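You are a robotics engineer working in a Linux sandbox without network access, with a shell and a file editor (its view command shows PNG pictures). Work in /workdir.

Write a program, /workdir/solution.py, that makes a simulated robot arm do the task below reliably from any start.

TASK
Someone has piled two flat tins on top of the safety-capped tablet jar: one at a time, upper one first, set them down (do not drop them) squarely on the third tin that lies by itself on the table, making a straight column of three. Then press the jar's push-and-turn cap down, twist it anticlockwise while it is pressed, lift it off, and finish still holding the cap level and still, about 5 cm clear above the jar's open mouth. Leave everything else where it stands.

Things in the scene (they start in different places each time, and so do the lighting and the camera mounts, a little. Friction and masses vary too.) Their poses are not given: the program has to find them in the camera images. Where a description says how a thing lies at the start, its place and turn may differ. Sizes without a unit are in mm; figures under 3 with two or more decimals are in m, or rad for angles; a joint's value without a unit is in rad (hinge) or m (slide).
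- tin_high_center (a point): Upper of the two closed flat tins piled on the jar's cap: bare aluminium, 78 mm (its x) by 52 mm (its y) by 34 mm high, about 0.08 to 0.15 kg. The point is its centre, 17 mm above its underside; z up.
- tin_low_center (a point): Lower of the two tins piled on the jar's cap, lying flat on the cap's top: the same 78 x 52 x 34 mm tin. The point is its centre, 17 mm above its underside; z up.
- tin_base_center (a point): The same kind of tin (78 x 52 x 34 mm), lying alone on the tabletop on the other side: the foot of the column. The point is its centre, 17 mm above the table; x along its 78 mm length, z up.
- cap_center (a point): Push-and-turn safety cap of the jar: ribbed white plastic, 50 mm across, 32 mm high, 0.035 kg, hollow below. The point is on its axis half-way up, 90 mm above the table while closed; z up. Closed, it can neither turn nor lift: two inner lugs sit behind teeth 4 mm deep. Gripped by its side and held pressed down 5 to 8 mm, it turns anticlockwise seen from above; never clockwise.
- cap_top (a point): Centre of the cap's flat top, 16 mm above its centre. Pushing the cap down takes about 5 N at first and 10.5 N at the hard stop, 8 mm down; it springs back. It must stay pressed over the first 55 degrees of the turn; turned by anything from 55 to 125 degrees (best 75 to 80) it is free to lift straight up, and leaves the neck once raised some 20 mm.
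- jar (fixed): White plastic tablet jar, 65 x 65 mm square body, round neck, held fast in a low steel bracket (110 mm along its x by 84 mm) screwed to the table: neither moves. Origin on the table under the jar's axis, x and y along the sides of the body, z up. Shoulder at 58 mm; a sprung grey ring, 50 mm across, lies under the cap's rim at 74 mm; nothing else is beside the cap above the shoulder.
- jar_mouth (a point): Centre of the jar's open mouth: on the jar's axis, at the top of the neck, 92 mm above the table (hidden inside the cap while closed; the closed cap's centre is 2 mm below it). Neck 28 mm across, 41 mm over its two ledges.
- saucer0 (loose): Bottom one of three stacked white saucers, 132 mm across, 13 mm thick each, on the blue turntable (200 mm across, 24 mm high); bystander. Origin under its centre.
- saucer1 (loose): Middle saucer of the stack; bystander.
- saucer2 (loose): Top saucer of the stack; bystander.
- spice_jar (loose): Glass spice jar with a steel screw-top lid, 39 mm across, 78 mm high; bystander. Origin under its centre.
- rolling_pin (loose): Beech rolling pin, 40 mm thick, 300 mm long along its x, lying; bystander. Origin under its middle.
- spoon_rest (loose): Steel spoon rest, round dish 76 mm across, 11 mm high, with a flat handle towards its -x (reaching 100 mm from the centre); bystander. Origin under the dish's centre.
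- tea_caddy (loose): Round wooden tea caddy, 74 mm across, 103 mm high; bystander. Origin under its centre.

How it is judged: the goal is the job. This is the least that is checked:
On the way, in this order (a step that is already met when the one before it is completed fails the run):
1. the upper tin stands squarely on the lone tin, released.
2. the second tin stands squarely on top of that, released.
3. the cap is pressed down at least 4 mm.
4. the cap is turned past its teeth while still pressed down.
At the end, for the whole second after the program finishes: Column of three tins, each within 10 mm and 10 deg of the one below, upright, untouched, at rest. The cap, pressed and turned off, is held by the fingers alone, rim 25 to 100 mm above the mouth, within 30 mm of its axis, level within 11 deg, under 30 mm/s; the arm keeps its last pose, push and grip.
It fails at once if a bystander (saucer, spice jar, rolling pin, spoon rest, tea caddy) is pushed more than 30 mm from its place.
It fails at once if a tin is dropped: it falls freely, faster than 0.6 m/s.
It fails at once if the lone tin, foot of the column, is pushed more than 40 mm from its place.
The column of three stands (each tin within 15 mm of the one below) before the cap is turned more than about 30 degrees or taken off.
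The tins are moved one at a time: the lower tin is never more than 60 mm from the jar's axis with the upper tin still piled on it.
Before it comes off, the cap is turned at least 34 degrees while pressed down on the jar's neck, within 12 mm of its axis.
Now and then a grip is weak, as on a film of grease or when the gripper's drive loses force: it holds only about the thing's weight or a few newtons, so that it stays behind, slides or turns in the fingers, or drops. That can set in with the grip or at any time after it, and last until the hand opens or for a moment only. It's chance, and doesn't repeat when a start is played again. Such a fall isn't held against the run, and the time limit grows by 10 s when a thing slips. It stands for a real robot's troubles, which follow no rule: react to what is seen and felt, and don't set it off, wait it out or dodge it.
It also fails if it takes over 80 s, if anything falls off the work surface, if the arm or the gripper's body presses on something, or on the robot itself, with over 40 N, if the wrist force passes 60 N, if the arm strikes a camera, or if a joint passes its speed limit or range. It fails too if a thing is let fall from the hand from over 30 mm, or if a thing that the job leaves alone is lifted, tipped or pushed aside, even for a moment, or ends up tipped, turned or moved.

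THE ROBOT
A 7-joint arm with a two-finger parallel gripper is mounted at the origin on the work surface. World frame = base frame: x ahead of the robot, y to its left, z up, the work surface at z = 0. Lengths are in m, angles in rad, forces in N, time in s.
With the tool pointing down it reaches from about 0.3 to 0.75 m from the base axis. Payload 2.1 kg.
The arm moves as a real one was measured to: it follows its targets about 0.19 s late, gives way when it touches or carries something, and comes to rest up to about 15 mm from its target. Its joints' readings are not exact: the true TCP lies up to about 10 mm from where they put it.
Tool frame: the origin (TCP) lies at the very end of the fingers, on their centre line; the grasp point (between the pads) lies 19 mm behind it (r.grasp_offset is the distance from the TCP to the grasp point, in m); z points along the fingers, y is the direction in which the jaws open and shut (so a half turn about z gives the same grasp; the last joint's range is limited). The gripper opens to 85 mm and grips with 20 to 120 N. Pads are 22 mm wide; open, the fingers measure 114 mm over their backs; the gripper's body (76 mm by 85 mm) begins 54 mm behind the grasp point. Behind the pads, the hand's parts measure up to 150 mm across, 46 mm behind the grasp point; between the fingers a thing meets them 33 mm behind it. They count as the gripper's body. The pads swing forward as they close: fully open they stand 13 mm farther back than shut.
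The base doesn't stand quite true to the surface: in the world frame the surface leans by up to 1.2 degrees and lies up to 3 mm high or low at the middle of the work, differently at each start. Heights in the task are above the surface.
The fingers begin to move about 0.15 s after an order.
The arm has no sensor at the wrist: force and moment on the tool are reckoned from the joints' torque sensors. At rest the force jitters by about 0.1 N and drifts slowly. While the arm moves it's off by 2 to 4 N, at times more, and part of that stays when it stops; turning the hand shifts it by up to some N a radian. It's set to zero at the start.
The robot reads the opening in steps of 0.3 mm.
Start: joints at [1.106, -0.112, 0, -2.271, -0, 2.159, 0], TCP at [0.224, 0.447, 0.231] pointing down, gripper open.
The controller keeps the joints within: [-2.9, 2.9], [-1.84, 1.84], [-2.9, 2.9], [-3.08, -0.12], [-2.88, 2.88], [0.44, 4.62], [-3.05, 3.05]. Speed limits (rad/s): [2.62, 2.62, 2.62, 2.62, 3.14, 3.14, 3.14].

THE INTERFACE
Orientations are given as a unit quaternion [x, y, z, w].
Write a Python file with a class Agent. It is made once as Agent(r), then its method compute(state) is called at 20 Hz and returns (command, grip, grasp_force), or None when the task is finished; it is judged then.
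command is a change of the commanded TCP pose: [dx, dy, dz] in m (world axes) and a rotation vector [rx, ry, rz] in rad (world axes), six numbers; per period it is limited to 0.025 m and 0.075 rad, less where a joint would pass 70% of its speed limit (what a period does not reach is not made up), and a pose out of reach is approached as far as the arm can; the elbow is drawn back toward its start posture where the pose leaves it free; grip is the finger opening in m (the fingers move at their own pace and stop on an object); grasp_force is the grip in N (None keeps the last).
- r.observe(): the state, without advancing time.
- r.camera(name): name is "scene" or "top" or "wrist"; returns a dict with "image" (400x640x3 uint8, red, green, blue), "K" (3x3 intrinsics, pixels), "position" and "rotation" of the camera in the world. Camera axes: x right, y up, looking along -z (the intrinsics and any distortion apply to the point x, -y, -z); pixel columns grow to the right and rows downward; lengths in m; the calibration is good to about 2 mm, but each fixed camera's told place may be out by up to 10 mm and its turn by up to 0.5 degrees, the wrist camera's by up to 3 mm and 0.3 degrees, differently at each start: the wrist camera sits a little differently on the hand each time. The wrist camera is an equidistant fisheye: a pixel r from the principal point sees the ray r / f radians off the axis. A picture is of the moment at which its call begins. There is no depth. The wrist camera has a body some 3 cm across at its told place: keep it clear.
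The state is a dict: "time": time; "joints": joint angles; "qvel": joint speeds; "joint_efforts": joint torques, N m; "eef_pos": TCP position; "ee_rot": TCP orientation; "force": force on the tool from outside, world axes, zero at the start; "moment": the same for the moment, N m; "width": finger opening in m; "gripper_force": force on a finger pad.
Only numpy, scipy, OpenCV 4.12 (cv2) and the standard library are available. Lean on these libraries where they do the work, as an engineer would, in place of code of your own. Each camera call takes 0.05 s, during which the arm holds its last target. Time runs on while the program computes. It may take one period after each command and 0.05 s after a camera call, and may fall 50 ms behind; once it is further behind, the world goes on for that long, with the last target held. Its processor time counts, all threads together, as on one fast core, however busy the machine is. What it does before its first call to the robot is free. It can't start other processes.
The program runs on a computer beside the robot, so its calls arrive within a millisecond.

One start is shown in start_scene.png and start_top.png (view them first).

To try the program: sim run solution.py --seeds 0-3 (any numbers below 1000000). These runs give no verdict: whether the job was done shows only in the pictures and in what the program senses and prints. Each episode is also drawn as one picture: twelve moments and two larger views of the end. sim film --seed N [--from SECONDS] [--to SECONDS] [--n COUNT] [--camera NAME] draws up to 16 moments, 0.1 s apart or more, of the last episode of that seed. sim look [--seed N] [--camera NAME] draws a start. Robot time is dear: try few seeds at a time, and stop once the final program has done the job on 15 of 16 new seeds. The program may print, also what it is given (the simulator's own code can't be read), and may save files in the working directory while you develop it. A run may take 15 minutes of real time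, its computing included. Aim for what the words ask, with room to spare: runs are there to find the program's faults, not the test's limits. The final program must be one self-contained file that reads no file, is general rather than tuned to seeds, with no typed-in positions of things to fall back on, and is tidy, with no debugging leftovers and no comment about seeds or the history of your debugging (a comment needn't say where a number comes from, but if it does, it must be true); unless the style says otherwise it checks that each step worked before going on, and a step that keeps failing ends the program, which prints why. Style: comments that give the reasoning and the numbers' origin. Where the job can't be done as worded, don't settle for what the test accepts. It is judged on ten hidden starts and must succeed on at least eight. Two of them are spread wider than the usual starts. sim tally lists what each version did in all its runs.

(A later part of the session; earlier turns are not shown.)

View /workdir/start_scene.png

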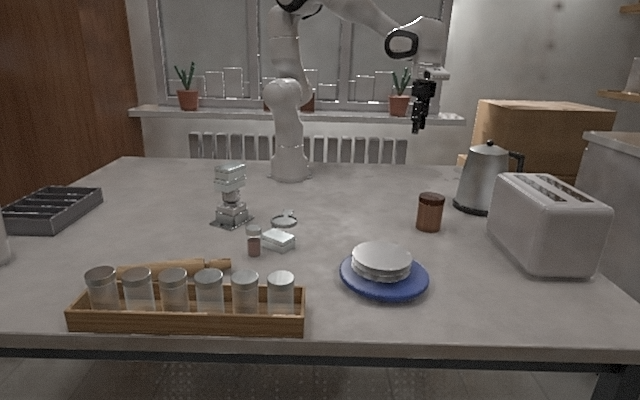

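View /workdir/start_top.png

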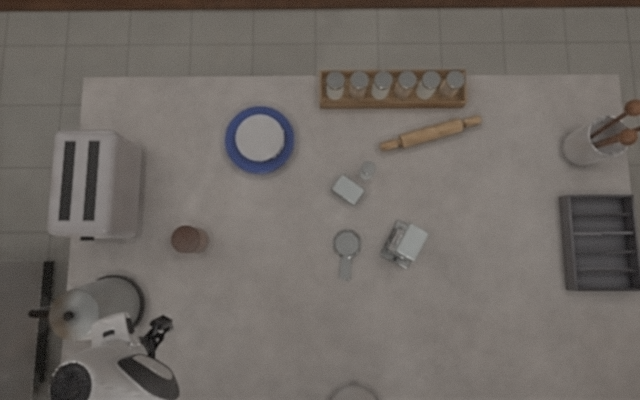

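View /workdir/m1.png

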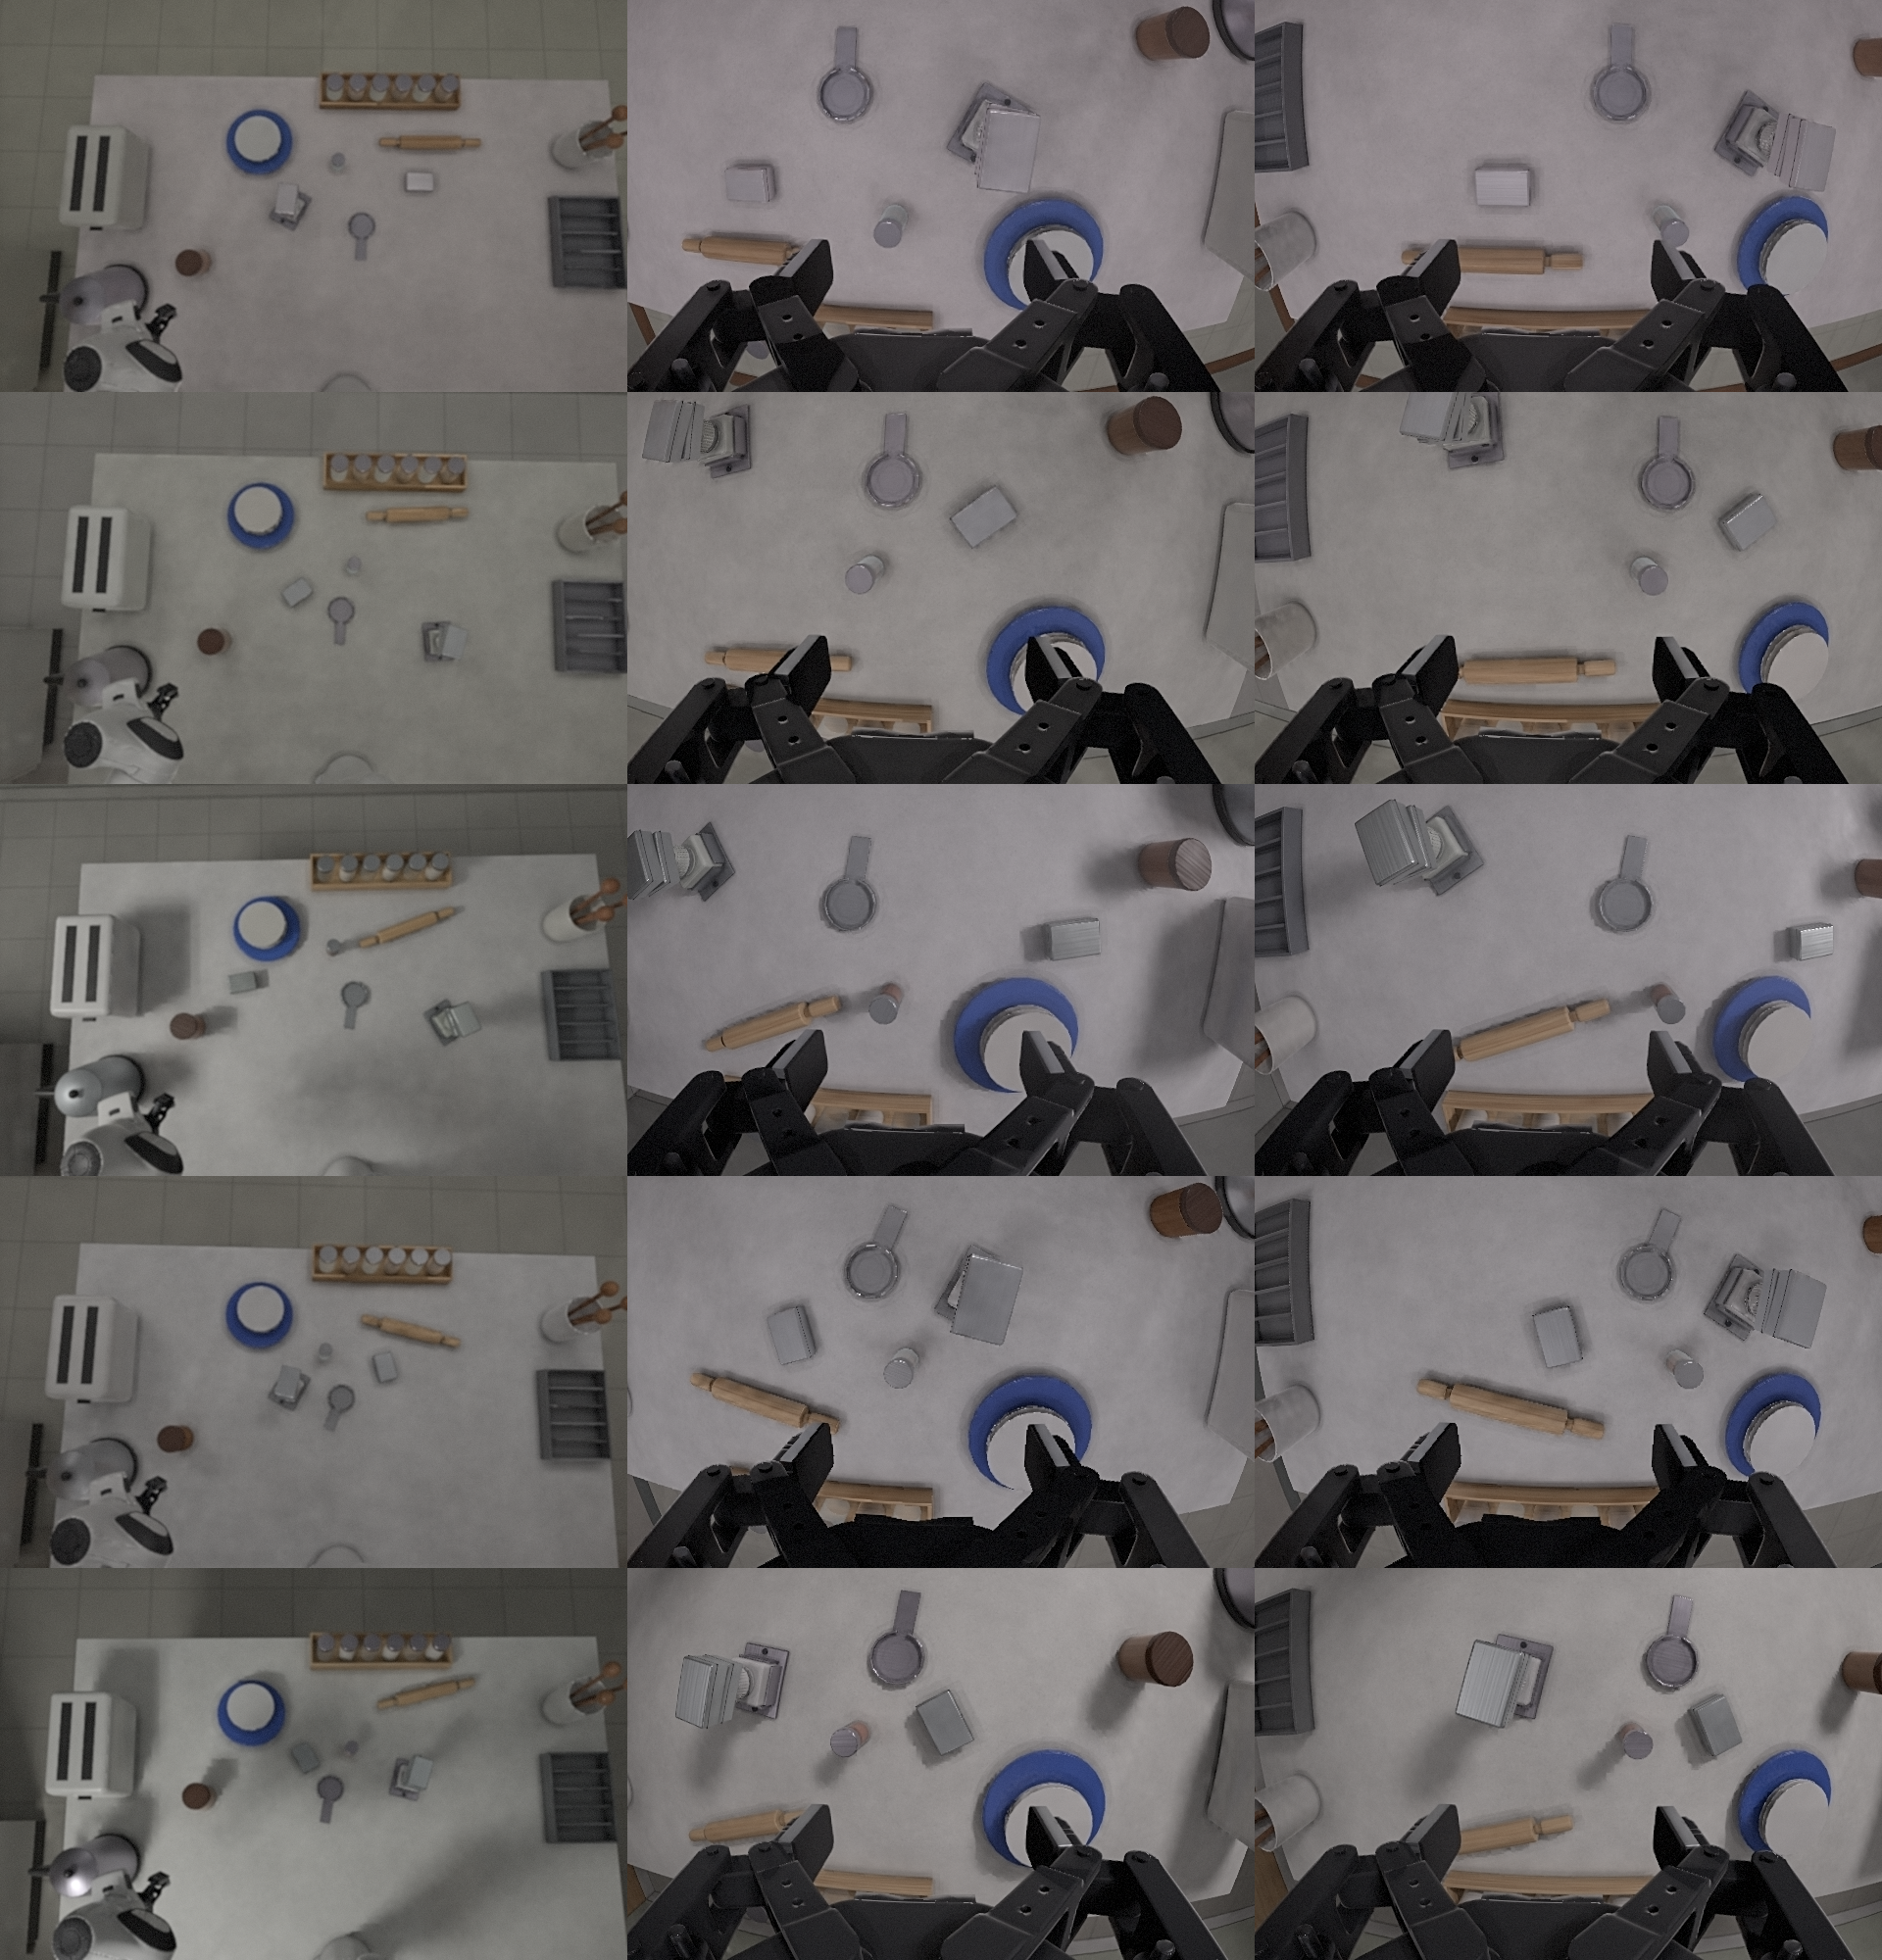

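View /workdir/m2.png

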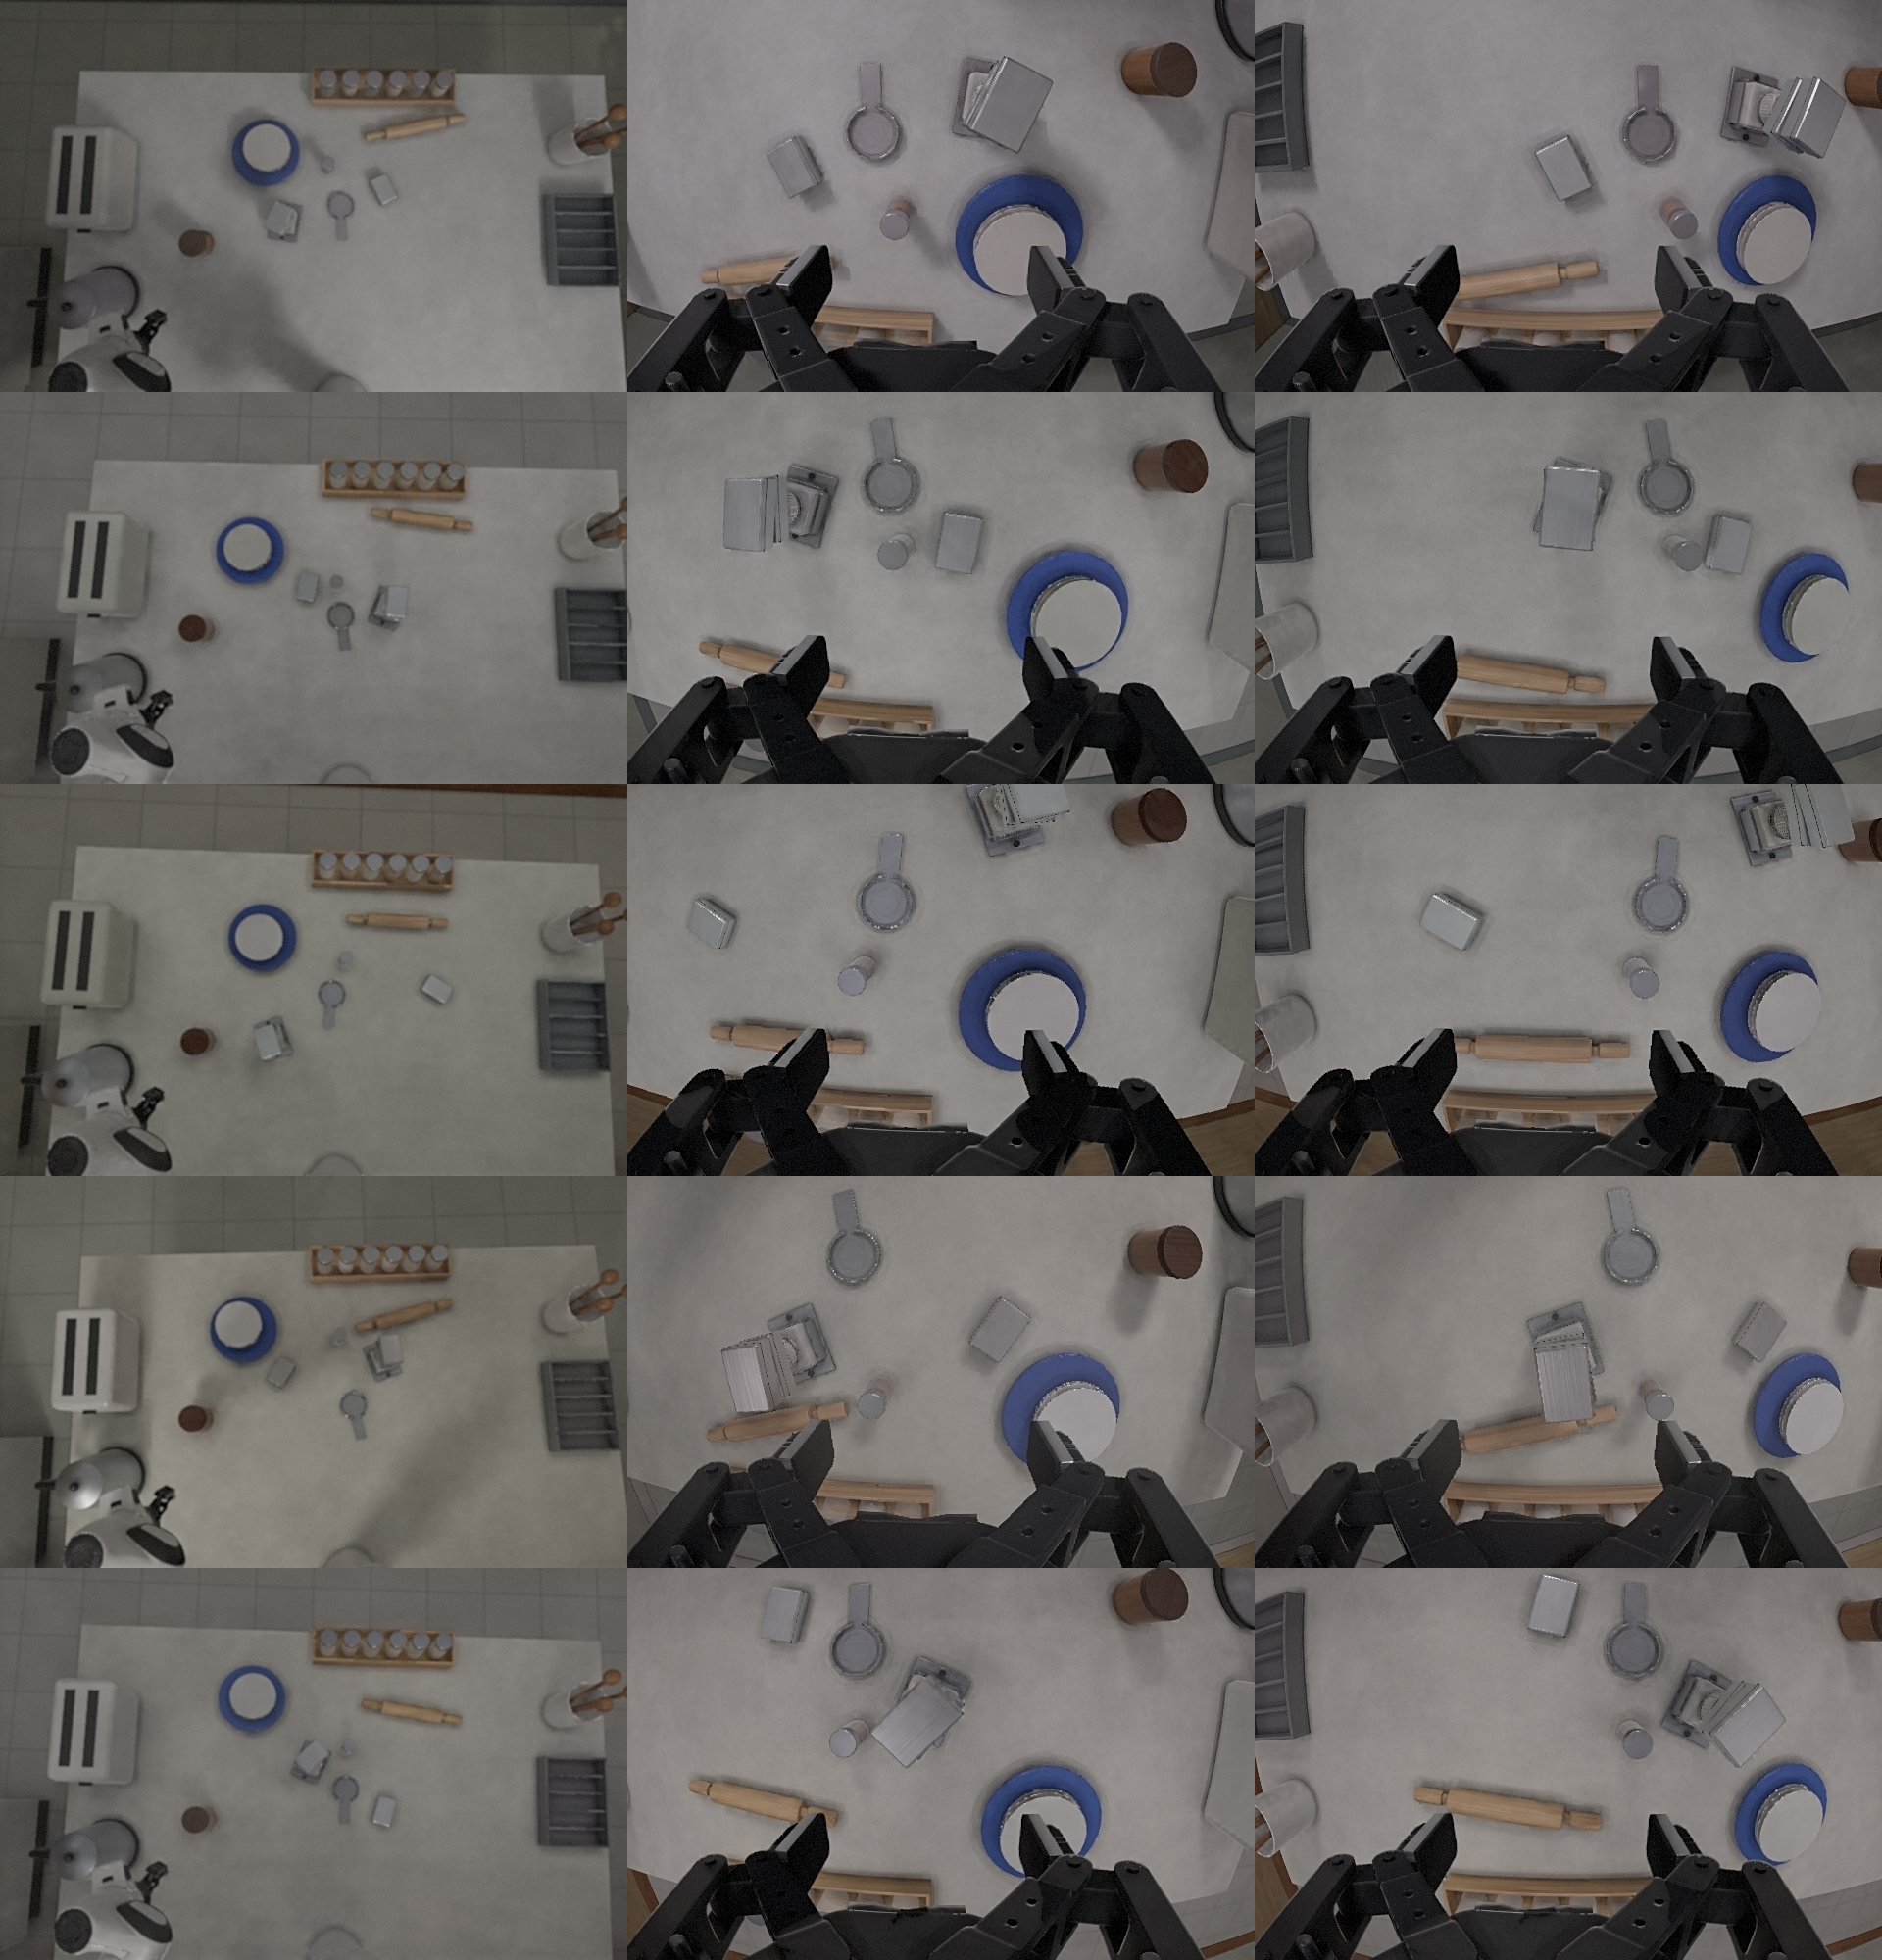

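```bash
cd /workdir; cat > dev/vis.py <<'E'
import numpy as np, cv2
from scipy.spatial.transform import Rotation as R
cv2.setNumThreads(1)
class View:
    def __init__(s,shot,fisheye):
        s.rgb=shot['image']; s.K=np.asarray(shot['K']); s.pos=np.asarray(shot['position']); s.fisheye=fisheye
        s.rot=R.from_quat(shot['rotation']).as_matrix()*[1,-1,-1]
        s.log=np.log(s.rgb.astype(np.float32).mean(2)+10)
    def project(s,P):
        c=(P-s.pos)@s.rot
        if s.fisheye:
            r=np.hypot(c[...,0],c[...,1])+1e-9; k=np.arctan2(r,c[...,2])/r
        else: k=1/c[...,2]
        return (s.K[0,0]*k*c[...,0]+s.K[0,2]).astype(np.float32),(s.K[1,1]*k*c[...,1]+s.K[1,2]).astype(np.float32)
    def sample(s,P,img=None):
        u,v=s.project(P)
        return cv2.remap(s.log if img is None else img,u,v,cv2.INTER_LINEAR,borderMode=cv2.BORDER_REPLICATE)
def shift(a,dx,dy): return np.roll(a,(-dy,-dx),(0,1))
def rect_scores(view,centre,half,z,size,px=0.002,step=5,c0=0.012):
    nx,ny=int(half[0]/px),int(half[1]/px)
    X,Y=np.meshgrid(centre[0]+px*np.arange(-nx,nx+1),centre[1]+px*np.arange(-ny,ny+1))
    P=np.dstack([X,Y,np.full_like(X,z)])
    img=cv2.GaussianBlur(view.sample(P),(0,0),0.7)
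    n=int(np.hypot(nx,ny)); L,W=[int(round(d/2/px)) for d in size]
    out=np.zeros((180//step,)+img.shape,np.float32)
    for i,a in enumerate(range(0,90,step)):
        M=cv2.getRotationMatrix2D((nx,ny),a,1); M[:,2]+=(n-nx,n-ny)
        w=cv2.warpAffine(img,M,(2*n+1,2*n+1),borderMode=cv2.BORDER_REPLICATE)
        gx=cv2.Sobel(w,-1,1,0,ksize=1,scale=.5); gy=cv2.Sobel(w,-1,0,1,ksize=1,scale=.5)
        def e(g,o,k):
            g=np.abs(cv2.blur(g,k)); o=cv2.blur(np.abs(o),k)
            return g/(g+2*o+c0)
        ex=e(gx,gy,(1,5)); ey=e(gy,gx,(5,1))
        for j,(hx,hy) in enumerate(((L,W),(W,L))):
            v=cv2.dilate(cv2.blur(ex,(1,2*hy-3)),np.ones((1,3))); h=cv2.dilate(cv2.blur(ey,(2*hx-3,1)),np.ones((3,1)))
            sc=np.sqrt(np.sqrt(np.abs(shift(v,hx,0)*shift(v,-hx,0)*shift(h,0,hy)*shift(h,0,-hy))))
            out[i+j*90//step]=cv2.warpAffine(sc,M,img.shape[::-1],flags=cv2.INTER_LINEAR|cv2.WARP_INVERSE_MAP)
    return out,X,Y,img
def peaks(out,X,Y,n=4,step=5):
    m=out.max(0); res=[]
    for _ in range(n):
        i=np.unravel_index(m.argmax(),m.shape); res.append((float(m[i]),X[i],Y[i],np.radians(step*out[:,i[0],i[1]].argmax())))
        m[np.hypot(X-X[i],Y-Y[i])<0.04]=0
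    return res
def corners(x,y,a,z,size):
    c,s=np.cos(a),np.sin(a)
    q=np.array([[1,1],[1,-1],[-1,-1],[-1,1]])*np.array(size)/2
    return np.c_[x+c*q[:,0]-s*q[:,1],y+s*q[:,0]+c*q[:,1],np.full(4,z)]
E
cat > dev/t1.py <<'E'
import sys;sys.path.insert(0,'dev')
from vis import *
import pickle,glob,os,time
F=sorted(glob.glob('dev/d/p2_*'),key=os.path.getmtime)
rows=[]
for f in F:
    log,pics=pickle.load(open(f,'rb')); row=[]
    for k in (0,2,3):
        v=View(pics[k][1],k>1); im=v.rgb[...,::-1].copy()
        for z,col in ((0.174,(0,0,255)),(0.034,(0,255,0))):
            t=time.time();o,X,Y,_=rect_scores(v,(0.53,0),(0.27,0.42),z,(.078,.052),c0=0.012 if k else 0.008); pk=peaks(o,X,Y,3)
            print(k,z,' '.join('%.2f(%.0f,%.0f,%.0f)'%(p[0],p[1]*1e3,p[2]*1e3,np.degrees(p[3])) for p in pk),'%.2f'%(time.time()-t))
            for j,p in enumerate(pk[:1]):
                u,w=v.project(corners(*p[1:],z,(.078,.052))); cv2.polylines(im,[np.c_[u,w].round().astype(np.int32)],True,col,1)
        row.append(im[:300])
    rows.append(np.hstack(row)); print()
cv2.imwrite('m1.png',np.vstack(rows[:5]));cv2.imwrite('m2.png',np.vstack(rows[5:]))
E
python3 dev/t1.py
```

```text
0 0.174 0.67(586,-168,90) 0.62(538,170,175) 0.48(474,-18,135) 0.34
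0 0.034 0.78(608,-206,90) 0.64(554,184,175) 0.53(478,-32,135) 0.32
2 0.174 0.56(766,-100,110) 0.55(666,228,90) 0.53(406,372,110) 0.25
2 0.034 0.57(630,-218,90) 0.51(500,-38,55) 0.47(550,138,155) 0.23
3 0.174 0.62(530,66,155) 0.60(552,160,175) 0.57(758,-322,110) 0.25
3 0.034 0.78(628,-220,90) 0.60(536,160,155) 0.47(498,-54,125) 0.23

0 0.174 0.62(404,-204,0) 0.58(520,142,125) 0.57(396,-256,165) 0.22
0 0.034 0.63(396,-298,165) 0.60(528,152,125) 0.56(384,-236,5) 0.22
2 0.174 0.64(404,-250,165) 0.59(430,-138,95) 0.53(694,208,50) 0.22
2 0.034 0.64(540,152,130) 0.61(398,-222,0) 0.56(400,-268,0) 0.22
3 0.174 0.57(426,214,100) 0.52(726,32,65) 0.51(698,-72,90) 0.24
3 0.034 0.57(538,148,130) 0.54(392,348,100) 0.51(490,12,50) 0.24

0 0.174 0.68(416,-230,25) 0.66(432,-282,25) 0.63(540,272,100) 0.22
0 0.034 0.69(556,308,100) 0.69(434,-330,20) 0.66(418,-276,25) 0.22
2 0.174 0.54(454,-262,15) 0.54(464,-166,25) 0.52(762,48,90) 0.22
2 0.034 0.64(578,290,100) 0.59(432,-278,30) 0.55(478,-270,120) 0.22
3 0.174 0.70(450,-314,20) 0.58(464,-242,30) 0.50(730,20,70) 0.22
3 0.034 0.65(576,282,100) 0.60(436,-308,30) 0.53(474,318,105) 0.22

0 0.174 0.63(524,150,170) 0.61(568,-106,15) 0.50(482,10,105) 0.21
0 0.034 0.67(592,-126,15) 0.60(544,156,170) 0.52(496,0,110) 0.22
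2 0.174 0.62(528,144,165) 0.55(564,-56,15) 0.50(668,226,90) 0.25
2 0.034 0.63(594,-134,15) 0.48(500,0,70) 0.44(744,270,95) 0.23
3 0.174 0.66(528,138,170) 0.60(518,54,155) 0.54(562,-128,15) 0.24
3 0.034 0.65(594,-138,15) 0.63(506,122,155) 0.50(498,-16,110) 0.24

0 0.174 0.64(504,-186,160) 0.62(510,-140,165) 0.57(554,104,30) 0.23
0 0.034 0.67(526,-222,160) 0.65(522,-168,165) 0.55(578,106,25) 0.23
2 0.174 0.67(518,-194,160) 0.63(512,-90,165) 0.54(556,94,30) 0.23
2 0.034 0.67(582,102,25) 0.62(528,-194,165) 0.51(496,32,110) 0.23
3 0.174 0.68(514,-198,160) 0.57(480,234,90) 0.56(552,22,30) 0.23
3 0.034 0.71(582,96,30) 0.56(542,324,155) 0.56(474,376,95) 0.24

0 0.174 0.60(568,-100,25) 0.59(500,162,160) 0.54(430,370,90) 0.24
0 0.034 0.67(588,-124,25) 0.62(504,180,155) 0.54(748,-94,95) 0.24
2 0.174 0.70(508,166,155) 0.55(578,-46,25) 0.48(732,258,70) 0.25
2 0.034 0.64(602,-132,25) 0.49(554,4,135) 0.49(506,136,170) 0.23
3 0.174 0.75(506,166,155) 0.59(504,66,170) 0.55(576,-120,25) 0.23
3 0.034 0.74(600,-130,25) 0.63(488,126,170) 0.58(758,-104,95) 0.23

0 0.174 0.57(508,-114,175) 0.55(550,118,170) 0.51(514,-66,170) 0.25
0 0.034 0.61(530,-132,175) 0.60(566,124,170) 0.51(476,-96,65) 0.25
2 0.174 0.61(518,-36,165) 0.57(524,-116,175) 0.51(554,118,170) 0.25
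2 0.034 0.67(576,120,170) 0.60(542,-92,160) 0.49(498,26,135) 0.26
3 0.174 0.63(518,-116,175) 0.53(552,44,170) 0.46(734,-340,90) 0.25
3 0.034 0.58(574,116,170) 0.50(496,10,60) 0.46(492,-108,75) 0.25

0 0.174 0.67(388,186,20) 0.65(534,-240,60) 0.54(388,356,100) 0.25
0 0.034 0.71(544,-290,60) 0.68(382,196,20) 0.54(522,18,125) 0.26
2 0.174 0.56(692,-2,0) 0.52(538,-164,60) 0.47(696,-50,0) 0.23
2 0.034 0.58(746,-46,90) 0.56(558,-296,60) 0.54(404,160,20) 0.24
3 0.174 0.56(432,86,15) 0.52(534,-232,60) 0.48(692,-60,0) 0.26
3 0.034 0.70(552,-296,60) 0.56(408,184,10) 0.54(404,144,20) 0.29

0 0.174 0.63(614,-114,5) 0.60(590,-68,20) 0.58(556,182,150) 0.27
0 0.034 0.70(638,-138,5) 0.59(612,-90,15) 0.58(576,190,150) 0.24
2 0.174 0.68(614,-124,5) 0.64(572,-44,20) 0.51(560,150,145) 0.23
2 0.034 0.63(580,180,145) 0.56(618,-122,15) 0.52(586,-96,25) 0.23
3 0.174 0.57(560,76,150) 0.56(606,-124,5) 0.47(464,234,95) 0.23
3 0.034 0.62(576,172,145) 0.58(578,-136,105) 0.48(478,-42,135) 0.25

0 0.174 0.61(546,84,135) 0.60(404,-102,165) 0.52(382,366,110) 0.24
0 0.034 0.70(406,-128,165) 0.67(560,84,135) 0.53(712,-82,85) 0.22
2 0.174 0.54(558,74,135) 0.54(692,196,45) 0.53(668,228,30) 0.22
2 0.034 0.60(420,-140,165) 0.51(482,-20,50) 0.50(394,364,110) 0.23
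3 0.174 0.65(554,72,135) 0.63(536,8,155) 0.59(420,226,105) 0.24
3 0.034 0.77(418,-142,165) 0.55(544,72,155) 0.53(396,368,105) 0.24
```

```bash
cd /workdir; cat > dev/vis.py <<'E'
import numpy as np, cv2
from scipy.optimize import minimize
from scipy.spatial.transform import Rotation
cv2.setNumThreads(1)
TIN = np.array([0.078, 0.052, 0.034])

class View:
    """One picture with its calibration."""

    def __init__(self, shot, fisheye):
        self.K = np.asarray(shot["K"])
        self.pos = np.asarray(shot["position"])
        self.rot = Rotation.from_quat(shot["rotation"]).as_matrix() * [1, -1, -1]
        self.fisheye = fisheye
        self.rgb = shot["image"]
        log = np.log(shot["image"].astype(np.float32) + 10)
        self.grey = log.mean(2)
        tint = cv2.blur(log - self.grey[..., None], (3, 3))
        tint -= np.median(tint[::8, ::8], (0, 1))
        self.coloured = (np.abs(tint).max(2) > 0.09).astype(np.float32)
        self.valid = np.ones_like(self.grey)
        if fisheye:
            dark = (self.grey < np.median(self.grey[:200:4, ::4]) - 0.8).astype(np.uint8)
            dark[:220] = 0
            self.valid[cv2.dilate(dark, np.ones((9, 9))) > 0] = 0
            self.valid[335:] = 0

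    def project(self, points):
        c = (points - self.pos) @ self.rot
        if self.fisheye:
            r = np.hypot(c[..., 0], c[..., 1]) + 1e-9
            k = np.arctan2(r, c[..., 2]) / r
        else:
            k = 1 / c[..., 2]
        return ((self.K[0, 0] * k * c[..., 0] + self.K[0, 2]).astype(np.float32),
                (self.K[1, 1] * k * c[..., 1] + self.K[1, 2]).astype(np.float32))

    def sample(self, points):
        u, v = self.project(points)
        return [cv2.remap(a, u, v, cv2.INTER_LINEAR, borderMode=b) for a, b in
                ((self.grey, cv2.BORDER_REPLICATE), (self.valid, cv2.BORDER_CONSTANT), (self.coloured, cv2.BORDER_CONSTANT))]

def plane_grid(centre, half, z, px):
    nx, ny = int(half[0] / px), int(half[1] / px)
    x, y = np.meshgrid(centre[0] + px * np.arange(-nx, nx + 1), centre[1] + px * np.arange(-ny, ny + 1))
    return np.dstack([x, y, np.full_like(x, z)])

STEP=6
def rectangle_scores(view, grid, sizes, c0=0.012):
    px = grid[0, 1, 0] - grid[0, 0, 0]
    grey, valid, coloured = view.sample(grid)
    grey = cv2.GaussianBlur(grey, (0, 0), 0.7)
    ny, nx = grey.shape[0] // 2, grey.shape[1] // 2
    n = int(np.hypot(nx, ny))
    out = np.zeros((len(sizes), 180 // STEP) + grey.shape, np.float32)
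    for i, angle in enumerate(range(0, 90, STEP)):
        M = cv2.getRotationMatrix2D((nx, ny), angle, 1)
        M[:, 2] += (n - nx, n - ny)
        w = cv2.warpAffine(grey, M, (2 * n + 1, 2 * n + 1), borderMode=cv2.BORDER_REPLICATE)
        gx = cv2.Sobel(w, -1, 1, 0, ksize=1, scale=0.5)
        gy = cv2.Sobel(w, -1, 0, 1, ksize=1, scale=0.5)
        def edge(g,o,k):
            g=np.abs(cv2.blur(g,k)); o=np.abs(cv2.blur(o,k))
            return g/(g+2*o+c0)
        ex = cv2.dilate(edge(gx, gy, (1, 5)), np.ones((1, 3)))
        ey = cv2.dilate(edge(gy, gx, (5, 1)), np.ones((3, 1)))
        for k, size in enumerate(sizes):
            a, b = (int(round(d / 2 / px)) for d in size)
            for j, (hx, hy) in enumerate(((a, b), (b, a))):
                v, h = cv2.blur(ex, (1, 2 * hy - 1)), cv2.blur(ey, (2 * hx - 1, 1))
                s = np.roll(v, hx, 1) * np.roll(v, -hx, 1) * np.roll(h, hy, 0) * np.roll(h, -hy, 0)
                out[k, i + j * 90 // STEP] = cv2.warpAffine(s, M, grey.shape[::-1], flags=cv2.INTER_LINEAR | cv2.WARP_INVERSE_MAP)
    inner = (int(min(sizes[0]) * 0.6 / px) | 1,) * 2
    outer = (int(max(sizes[0]) / px) | 1,) * 2
    slope = np.hypot(cv2.Sobel(grey, -1, 1, 0, ksize=1), cv2.Sobel(grey, -1, 0, 1, ksize=1))/2
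    plain = (1 - 0.7*cv2.blur(coloured, inner)) * (1-0.5*cv2.blur(slope**2/(slope**2+0.03**2),inner))
    seen = cv2.blur(valid, outer) > 0.93
    return np.abs(out) ** 0.25 * plain, seen

def candidates(views, grid, size, n=5):
    total, weight = 0.3*0.3, 0.3
    px = grid[0, 1, 0] - grid[0, 0, 0]
    for v in views:
        s, seen = rectangle_scores(v, grid, [size])
        s = s[0]
        k = int((0.004 if v.fisheye else 0.022) / px)*2+1
        d = np.stack([cv2.dilate(a, np.ones((k, k))) for a in s])
        total = total + (0.9*d+0.1*s) * seen; weight = weight + seen
    score = total / weight
    best = score.max(0); found = []
    for _ in range(n):
        i = np.unravel_index(best.argmax(), best.shape)
        found.append((float(best[i]), *grid[i][:2], np.radians(STEP * score[:, i[0], i[1]].argmax())))
        best[np.linalg.norm(grid - grid[i], axis=2) < 0.05] = 0
    return found
def corners(x,y,a,z,size):
    c,s=np.cos(a),np.sin(a)
    q=np.array([[1,1],[1,-1],[-1,-1],[-1,1]])*np.array(size)/2
    return np.c_[x+c*q[:,0]-s*q[:,1],y+s*q[:,0]+c*q[:,1],np.full(4,z)]
E
cat > dev/t1.py <<'E'
import sys;sys.path.insert(0,'dev')
from vis import *
import pickle,glob,os,time
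F=sorted(glob.glob('dev/d/p2_*'),key=os.path.getmtime)
for f in F:
    log,pics=pickle.load(open(f,'rb')); row=[]
    V=[View(pics[k][1],k>1) for k in (0,2,3)]
    for z in (0.174,.034):
        t=time.time(); pk=candidates(V,plane_grid((0.53,0),(0.26,0.42),z,0.0025),TIN[:2],4)
        print(z,' '.join('%.2f(%.0f,%.0f,%.0f)'%(p[0],p[1]*1e3,p[2]*1e3,np.degrees(p[3])) for p in pk),'%.2f'%(time.time()-t))
    print()
E
python3 dev/t1.py
```

```text
0.174 0.59(552,162,174) 0.46(585,-185,90) 0.38(722,-98,0) 0.36(588,-115,90) 0.88
0.034 0.66(630,-218,90) 0.48(493,-48,132) 0.45(562,185,0) 0.40(528,148,150) 0.61

0.174 0.58(402,-255,162) 0.43(413,-198,174) 0.41(528,138,132) 0.40(365,-215,0) 0.60
0.034 0.63(538,150,126) 0.48(488,18,132) 0.46(385,-292,162) 0.41(392,-228,0) 0.55

0.174 0.57(445,-305,24) 0.46(532,295,102) 0.43(415,-262,24) 0.42(398,-212,24) 0.51
0.034 0.59(578,285,102) 0.49(442,-325,24) 0.48(532,-40,120) 0.42(473,338,102) 0.45

0.174 0.63(528,140,168) 0.43(565,-122,18) 0.38(470,75,60) 0.37(478,-8,60) 0.76
0.034 0.64(592,-135,12) 0.49(500,-10,108) 0.46(523,158,168) 0.38(442,15,156) 0.64

0.174 0.64(515,-195,162) 0.43(555,95,24) 0.41(535,320,150) 0.38(528,270,156) 0.62
0.034 0.62(580,100,30) 0.50(520,-222,162) 0.49(493,25,120) 0.47(545,330,150) 0.57

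0.174 0.66(505,165,156) 0.42(570,-118,24) 0.38(495,78,78) 0.37(552,15,138) 0.44
0.034 0.66(600,-130,24) 0.50(550,-5,132) 0.47(500,188,156) 0.40(493,135,174) 0.44

0.174 0.60(520,-115,174) 0.41(550,112,168) 0.38(545,35,66) 0.37(493,42,90) 0.67
0.034 0.62(575,118,168) 0.48(495,18,60) 0.47(535,-132,174) 0.41(552,-25,66) 0.42

0.174 0.62(388,185,18) 0.43(535,-238,60) 0.38(738,-248,0) 0.38(355,145,108) 0.56
0.034 0.65(552,-295,60) 0.58(365,192,18) 0.49(530,10,36) 0.40(413,175,18) 0.47

0.174 0.64(612,-122,6) 0.41(558,158,144) 0.39(635,-42,90) 0.38(520,292,162) 0.47
0.034 0.61(578,175,150) 0.49(480,-32,54) 0.47(630,-140,6) 0.40(395,-35,12) 0.61

0.174 0.59(555,75,138) 0.54(415,-108,162) 0.39(440,-5,90) 0.37(500,40,42) 0.47
0.034 0.65(418,-140,162) 0.50(383,-103,168) 0.48(480,-25,138) 0.45(558,80,138) 0.53
```

```bash
cd /workdir; cat > solution.py <<'E'
from collections import deque

import cv2
import numpy as np
from scipy.optimize import minimize
from scipy.spatial.transform import Rotation

cv2.setNumThreads(1)

TIN = np.array([0.078, 0.052, 0.034])
CAP_TOP = 0.106
CAP_RADIUS = 0.025
PILE_TOP = CAP_TOP + 2 * TIN[2]
DT = 0.05
OPEN = 0.085
STEP = 6
CAMERA_BACK = 0.066

E
python3 - <<'E'
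s=open('/workdir/dev/vis.py').read()
s=s[s.index('class View'):s.index('def corners')]
open('/workdir/solution.py','a').write(s)
E
cat >> solution.py <<'E'

def turned(xy, yaw):
    c, s = np.cos(yaw), np.sin(yaw)
    return np.asarray(xy) @ np.array([[c, s], [-s, c]])

def rectangle_outline(size):
    t = np.linspace(-0.46, 0.46, 40)
    one = np.full_like(t, 0.5)
    points = np.stack([np.c_[one, t], np.c_[-one, t], np.c_[t, one], np.c_[t, -one]]) * size
    normals = np.array([[1, 0], [-1, 0], [0, 1], [0, -1]])[:, None] * np.ones_like(points)
    return points, normals

def circle_outline(radius):
    t = np.linspace(0, 2 * np.pi, 160, endpoint=False).reshape(4, 40)
    normals = np.dstack([np.cos(t), np.sin(t)])
    return radius * normals, normals

def edge_strength(view, outline, pose):
    points, normals = outline
    x, y, z, yaw = pose
    gap = 0.8 * (view.pos[2] - z) / view.K[0, 0]
    xy = turned(np.vstack([points + gap * normals, points - gap * normals]), yaw) + (x, y)
    grey = view.sample(np.dstack([xy, np.full(xy.shape[:2], z)]))[0]
    g = np.abs((grey[:4] - grey[4:]).reshape(4, 8, 5).mean(2))
    return (g / (g + 0.05)).mean(1)

def refine(view, outline, pose):
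    pose = np.asarray(pose)
    unit = np.array([0.0006, 0.0006, 0.003, 0.025])
    def moved(d):
        p = pose + d * unit
        p[:2] = view.pos[:2] + (p[:2] - view.pos[:2]) * (view.pos[2] - p[2]) / (view.pos[2] - pose[2])
        return p
    res = minimize(lambda d: -np.log(edge_strength(view, outline, moved(d)) + 0.05).sum(), np.zeros(4), method="Nelder-Mead",
                   options=dict(initial_simplex=np.vstack([np.zeros(4), np.eye(4)]) - 0.2, xatol=0.05, fatol=0.002, maxfev=160))
    best = moved(res.x)
    return best, float(np.exp(np.log(edge_strength(view, outline, best)+1e-3).mean()))

def fit_rectangle(view, xy, z, size=TIN[:2], spread=0.012, reach=0.03):
    depth = view.pos[2] - z
    heights = z + np.linspace(-spread, spread, 5)
    scales = depth / (view.pos[2] - heights)
    grid = plane_grid(xy, (reach + 0.052,) * 2, z, 0.00125)
    s, seen = rectangle_scores(view, grid, [size * k for k in scales])
    s *= np.abs(grid[..., :2] - xy).max(2) <= reach
    k, a, i, j = np.unravel_index(s.argmax(), s.shape)
    centre = view.pos[:2] + (grid[i, j, :2] - view.pos[:2]) / scales[k]
    pose, q = refine(view, rectangle_outline(size), [*centre, heights[k], np.radians(STEP * a)])
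    print('  rect', np.round(pose[:3]*1e3,1), np.degrees(pose[3]).round(1), 'coarse %.2f q %.2f' % (s.max(), q), 'z0', z)
    return pose, q

def fit_circle(view, xy, z, reach=0.015):
    grid = plane_grid(xy, (reach, reach), z, 0.00075).reshape(-1, 1, 3)
    n = circle_outline(1.0)[1].reshape(-1, 2)[::2]
    n = np.c_[n, np.zeros(len(n))]
    best = (0,)
    for r in CAP_RADIUS + np.array([-0.001, 0, 0.001]):
        g = np.abs(view.sample(grid + n * (r + 0.0006))[0] - view.sample(grid + n * (r - 0.0006))[0])
        s = (g / (g + 0.05)).mean(1)
        best = max(best, (s.max(), tuple(grid[s.argmax(), 0])))
    pose, q = refine(view, circle_outline(CAP_RADIUS), [*best[1], 0.0])
    print('  circ', np.round(pose[:3]*1e3,1), 'coarse %.2f q %.2f' % (best[0], q))
    return pose, q

def down(yaw):
    return Rotation.from_euler("xz", [np.pi, yaw])

def nearest_half_turn(yaw, to):
    return to + (yaw - to + np.pi / 2) % np.pi - np.pi / 2

def ramp(t, T):
    """Share of a move of T s done at time t"""
    a = min(0.4, T / 2)
    t = np.clip(t, 0, T)
    rise = lambda u: u / 2 - a / (2 * np.pi) * np.sin(np.pi * u / a)
    if t < a: return rise(t) / (T - a)
    if t > T - a: return 1 - rise(T - t) / (T - a)
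    return (t - a / 2) / (T - a)

class Failure(Exception):
    pass

class Agent:
    def __init__(self, r):
        self.r = r
        self.state = r.observe()
        self.sent_pos = np.array(self.state["eef_pos"])
        self.sent_rot = Rotation.from_quat(self.state["ee_rot"])
        self.goal = self.pose
        self.past = deque([self.goal.copy()] * 5, maxlen=5)
        self.trim = np.zeros(6)
        self.trimming = np.ones(6)
        self.grip, self.force = OPEN, 40.0
        self.job = self.run()

    def compute(self, state):
        self.state = state
        try:
            next(self.job)
        except StopIteration:
            return None
        except Failure as why:
            print(f"Stopped at {state['time']:.1f} s: {why}")
            return None
        return self.command(), self.grip, self.force

    @property
    def pose(self):
        x = Rotation.from_quat(self.state["ee_rot"]).apply([1, 0, 0])
        return np.r_[self.state["eef_pos"], np.arctan2(x[1], x[0])]

    def error(self, goal):
        return np.r_[goal[:3] - self.state["eef_pos"], (down(goal[3]) * Rotation.from_quat(self.state["ee_rot"]).inv()).as_rotvec()]

    def command(self):
        speed = np.linalg.norm((self.past[-1] - self.past[0]) * [1, 1, 1, 0.15]) / (4 * DT)
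        self.trim += 0.13 / (1 + (speed / 0.08) ** 2) * self.trimming * self.error(self.past[1])
        self.trim = np.clip(self.trim, [-0.03]*3+[-0.08]*3, [0.03]*3+[0.08]*3)
        self.past.append(self.goal.copy())
        move = self.goal[:3] + self.trim[:3] - self.sent_pos
        turn = (Rotation.from_rotvec(self.trim[3:]) * down(self.goal[3]) * self.sent_rot.inv()).as_rotvec()
        move *= min(1, 0.024 / (np.linalg.norm(move) + 1e-9))
        turn *= min(1, 0.072 / (np.linalg.norm(turn) + 1e-9))
        self.sent_pos = self.sent_pos + move
        self.sent_rot = Rotation.from_rotvec(turn) * self.sent_rot
        return np.r_[move, turn]

    def wait(self, seconds):
        for _ in range(round(seconds / DT)):
            yield

    def move(self, *waypoints, speed=0.33):
        legs, start, last, end = [], self.goal.copy(), self.goal.copy(), 0.0
        for w in waypoints:
            d = np.asarray(w) - last
            cruise = max(np.linalg.norm(d[:3]) / speed, abs(d[3]) / 1.25)
            if cruise < 0.003: continue
            T = cruise + 0.4
            t0 = max(0, end - 0.25)
            legs.append((d, t0, T)); last, end = last + d, t0 + T
        for t in np.arange(DT, end + DT, DT):
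            self.goal = start + sum(d * ramp(t - t0, T) for d, t0, T in legs)
            yield

    def travel(self, goal, over):
        over = max(over, goal[2]) if self.goal[2] < over else over
        a, b = self.goal.copy(), np.array(goal)
        a[2], b[2] = max(a[2], over), max(b[2], over)
        yield from self.move(a, b, goal)

    def settle(self, tol=0.0012, limit=1.5):
        for i in range(round(limit / DT)):
            e = self.error(self.goal) * self.trimming
            if i >= 4 and np.linalg.norm(e[:3]) < tol and np.linalg.norm(e[3:]) < 0.012 and np.abs(self.state["qvel"]).max() < 0.04:
                return
            yield

    def picture(self, name="wrist"):
        view = View(self.r.camera(name), name == "wrist")
        self.state = self.r.observe()
        return view

    def look(self, xy, z, yaw, over):
        goal = np.r_[xy + turned([0.052, 0], yaw), z, yaw]
        yield from self.travel(goal, over)
        yield from self.settle(0.006, 0.6)
        return self.picture()

    def close(self, force):
        self.grip, self.force = 0.0, force
        widths = []
        for i in range(40):
            yield
            widths.append(self.state["width"])
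            if i > 6 and abs(widths[-1] - widths[-4]) < 0.0004:
                break
        return widths[-1]

    def note(self, *a):
        print('%.1f' % self.state['time'], *a)

    def run(self):
        views = [self.picture("top")]
        for goal in ([0.50, 0.13, 0.38, 0.2], [0.54, -0.10, 0.38, 0]):
            yield from self.move(goal)
            yield from self.wait(0.3)
            views.append(self.picture())
        self.note('surveyed')
        pile = candidates(views, plane_grid((0.53, 0), (0.26, 0.42), PILE_TOP, 0.0025), TIN[:2])[0]
        base = [c for c in candidates(views, plane_grid((0.53, 0), (0.26, 0.42), TIN[2], 0.0025), TIN[:2]) if np.hypot(c[1]-pile[1], c[2]-pile[2]) > 0.12][0]
        self.note(np.round(pile,3), np.round(base,3))
        pick_yaw = nearest_half_turn(pile[3], np.arctan2(pile[2], pile[1]))
        yaw = nearest_half_turn(base[3], (pick_yaw + np.arctan2(base[2], base[1])) / 2)
        view = yield from self.look(np.array(base[1:3]), 0.17, yaw, 0.22)
        top, q = fit_rectangle(view, base[1:3], TIN[2])
        top[3] = nearest_half_turn(top[3], yaw)
        src = np.array([*pile[1:3], PILE_TOP, pick_yaw])
        for level in (1, 2):
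            z = PILE_TOP - (level - 1) * TIN[2]
            view = yield from self.look(src[:2], z + 0.045, src[3], z + 0.045)
            pose, q = fit_rectangle(view, src[:2], z)
            pose[3] = nearest_half_turn(pose[3], src[3])
            src = pose
            self.note('looked')
            yield from self.move(src + [0, 0, 0.012, 0])
            yield from self.settle(0.003)
            self.picture()
            yield from self.move(src + [0, 0, -0.027, 0], speed=0.12)
            yield from self.settle()
            self.trimming[:] = 0
            w = yield from self.close(40)
            self.note('closed', w, self.error(self.goal)*1e3)
            self.picture()
            self.trimming[:] = 1
            yield from self.move(src + [0, 0, 0.0, 0], speed=0.15)
            self.picture()
            above = top + [0, 0, 0.007 + 0.015, 0]
            yield from self.travel(above, self.goal[2])
            yield from self.settle()
            self.picture()
            self.note('above')
            f0 = self.state['force'][2]
            self.trimming[2] = 0
            while self.state['force'][2] - f0 < 6 and self.goal[2] > top[2] - 0.02:
                self.goal[2] -= 0.02 * DT
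                yield
            self.note('touch', (self.pose[2] - top[2])*1e3, (self.goal[2] - top[2])*1e3, self.state['force'][2] - f0)
            self.trimming[:] = 0
            self.goal[2] = self.pose[2] - 0.002
            yield from self.wait(0.2)
            self.grip = 0.064
            yield from self.wait(0.5)
            self.trimming[:] = 1
            yield from self.move(self.goal + [0, 0, 0.05, 0], speed=0.15)
            self.grip = OPEN
            view = yield from self.look(top[:2], top[2] + TIN[2] + 0.06, top[3], 0.125)
            new, q = fit_rectangle(view, top[:2], top[2] + TIN[2])
            new[3] = nearest_half_turn(new[3], top[3])
            self.note('placed', (new - top)*[1e3,1e3,1e3,57.3])
            top = new
        yaw = np.arctan2(src[1], src[0]) - 0.68
        view = yield from self.look(src[:2], CAP_TOP + 0.035, yaw + 1.36, 0.15)
        cap, q = fit_circle(view, src[:2], CAP_TOP)
        view = yield from self.look(src[:2], CAP_TOP + 0.035, yaw, 0.13)
        cap, q = fit_circle(view, src[:2], CAP_TOP)
        cap[3] = yaw
        cap[2] = src[2] - TIN[2]
        yield from self.move(cap + [0, 0, 0.012, 0])
        yield from self.settle(0.003)
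        self.picture()
        yield from self.move(cap + [0, 0, -0.026, 0], speed=0.12)
        yield from self.settle()
        self.trimming[:] = 0
        w = yield from self.close(70)
        self.note('closed', w)
        self.picture()
        f0, z0 = self.state['force'][2], self.pose[2]
        while self.state['force'][2] - f0 < 15 and self.goal[2] > z0 - 0.05:
            self.goal[2] -= 0.02 * DT
            yield
        yield from self.wait(0.3)
        self.note('pressed', (self.pose[2]-z0)*1e3, (self.goal[2]-z0)*1e3, self.state['force'][2] - f0)
        self.picture()
        yield from self.move(self.goal + [0, 0, 0, 1.38])
        yield from self.wait(0.4)
        self.note('turned', np.degrees(self.pose[3] - yaw))
        self.picture()
        while self.state['force'][2] - f0 > -15 and self.pose[2] < z0 + 0.06:
            self.goal[2] += 0.04 * DT
            yield
        self.goal[2] = z0 + 0.068
        self.trimming[:] = 1
        yield from self.settle()
        self.picture()
        self.note('done', self.state['width'])
E
cat > dev/mk.sh <<'E'
#!/bin/bash
# builds dev/rec.py = solution.py + a recorder
cat /workdir/solution.py > /workdir/dev/rec.py
cat >> /workdir/dev/rec.py <<'P'

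import pickle
_A = Agent
class _R:
    def __init__(s, r): s.r = r; s.pics = []; s.grasp_offset = r.grasp_offset
    def observe(s): return s.r.observe()
    def camera(s, n):
        st = s.r.observe(); c = s.r.camera(n); s.pics.append((n, c, st)); return c
class Agent(_A):
    def __init__(s, r):
        s.log = []; super().__init__(_R(r))
    def dump(s):
        pickle.dump((s.log, s.r.pics), open('/workdir/dev/d/r_%d.pkl' % (s.r.pics[0][1]['position'][0]*1e7), 'wb'))
        print('rec r_%d' % (s.r.pics[0][1]['position'][0]*1e7))
    def compute(s, st):
        try: out = super().compute(st)
        except Exception:
            s.dump(); raise
        s.log.append((dict(st), s.goal.copy(), s.trim.copy(), s.grip))
        if out is None or (st['time'] > 78 and not hasattr(s,'dumped')): s.dumped=1; s.dump()
        return out
P
[ -n "$1" ] && cat "$1" >> /workdir/dev/rec.py
true
E
chmod +x dev/mk.sh; dev/mk.sh; time sim run dev/rec.py --seeds 0
```

```text
seed 0: ran (56.85 s, 1.05 s of it while the program computed)
  peaks (forces smoothed over 0.04 s; joint_speed as a share of its limit): {'wrist_N': 19.74, 'joint_speed': 0.38}
  printed:
    3.7 surveyed
    3.7 [0.62  0.51  0.068 2.618] [ 0.705  0.572 -0.188  1.257]
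      rect [ 562.1 -188.4   21.7] 73.5 coarse 0.77 q 0.73 z0 0.034
      rect [507.5  68.5 177.8] 150.8 coarse 0.65 q 0.65 z0 0.174
    9.8 looked
    14.8 closed 0.051376 [ 0.93091059 -0.63032646 -0.92465496 -3.46044182  2.41229525  3.15654932]
    19.1 above
    19.8 touch 21.745984479802765 6.999999999999979 6.07693163729567
      rect [ 563.3 -189.8   60.6] 73.5 coarse 0.67 q 0.67 z0 0.05567750455924697
    22.9 placed [ 1.17979583e+00 -1.38040096e+00  3.88962210e+01 -1.26560484e-02]
      rect [507.8  70.6 143.9] 161.4 coarse 0.63 q 0.66 z0 0.13999999999999999
    25.5 looked
    30.1 closed 0.051376 [ 1.14841304 -0.59459165 -1.33791455 -3.61944124  2.42146389  2.38496313]
    34.4 above
    35.2 touch 18.013505120559014 3.9999999999999827 6.512583605735022
      rect [ 564.1 -192.6   93.7] 73.8 coarse 0.69 q 0.71 z0 0.09457372556917598
    37.8 placed [ 0.77223677 -2.85645231 33.09956321  0.2545241 ]
      circ [508.7  72.8 109. ] coarse 0.68 q 0.75
      circ [509.1  68.6 109.7] coarse 0.62 q 0.65
    48.0 closed 0.04867199999999999
    50.2 pressed -8.462066886751925 -36.97790399304651 19.011835712212424
    52.2 turned 77.97074567053927
    55.5 done 0.04867199999999999
    rec r_4178055
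seed 0 drawn, picture: /workdir/pics/film_12_0.png
1 run

real	1m40.199s
user	0m0.042s
sys	0m0.000s
```

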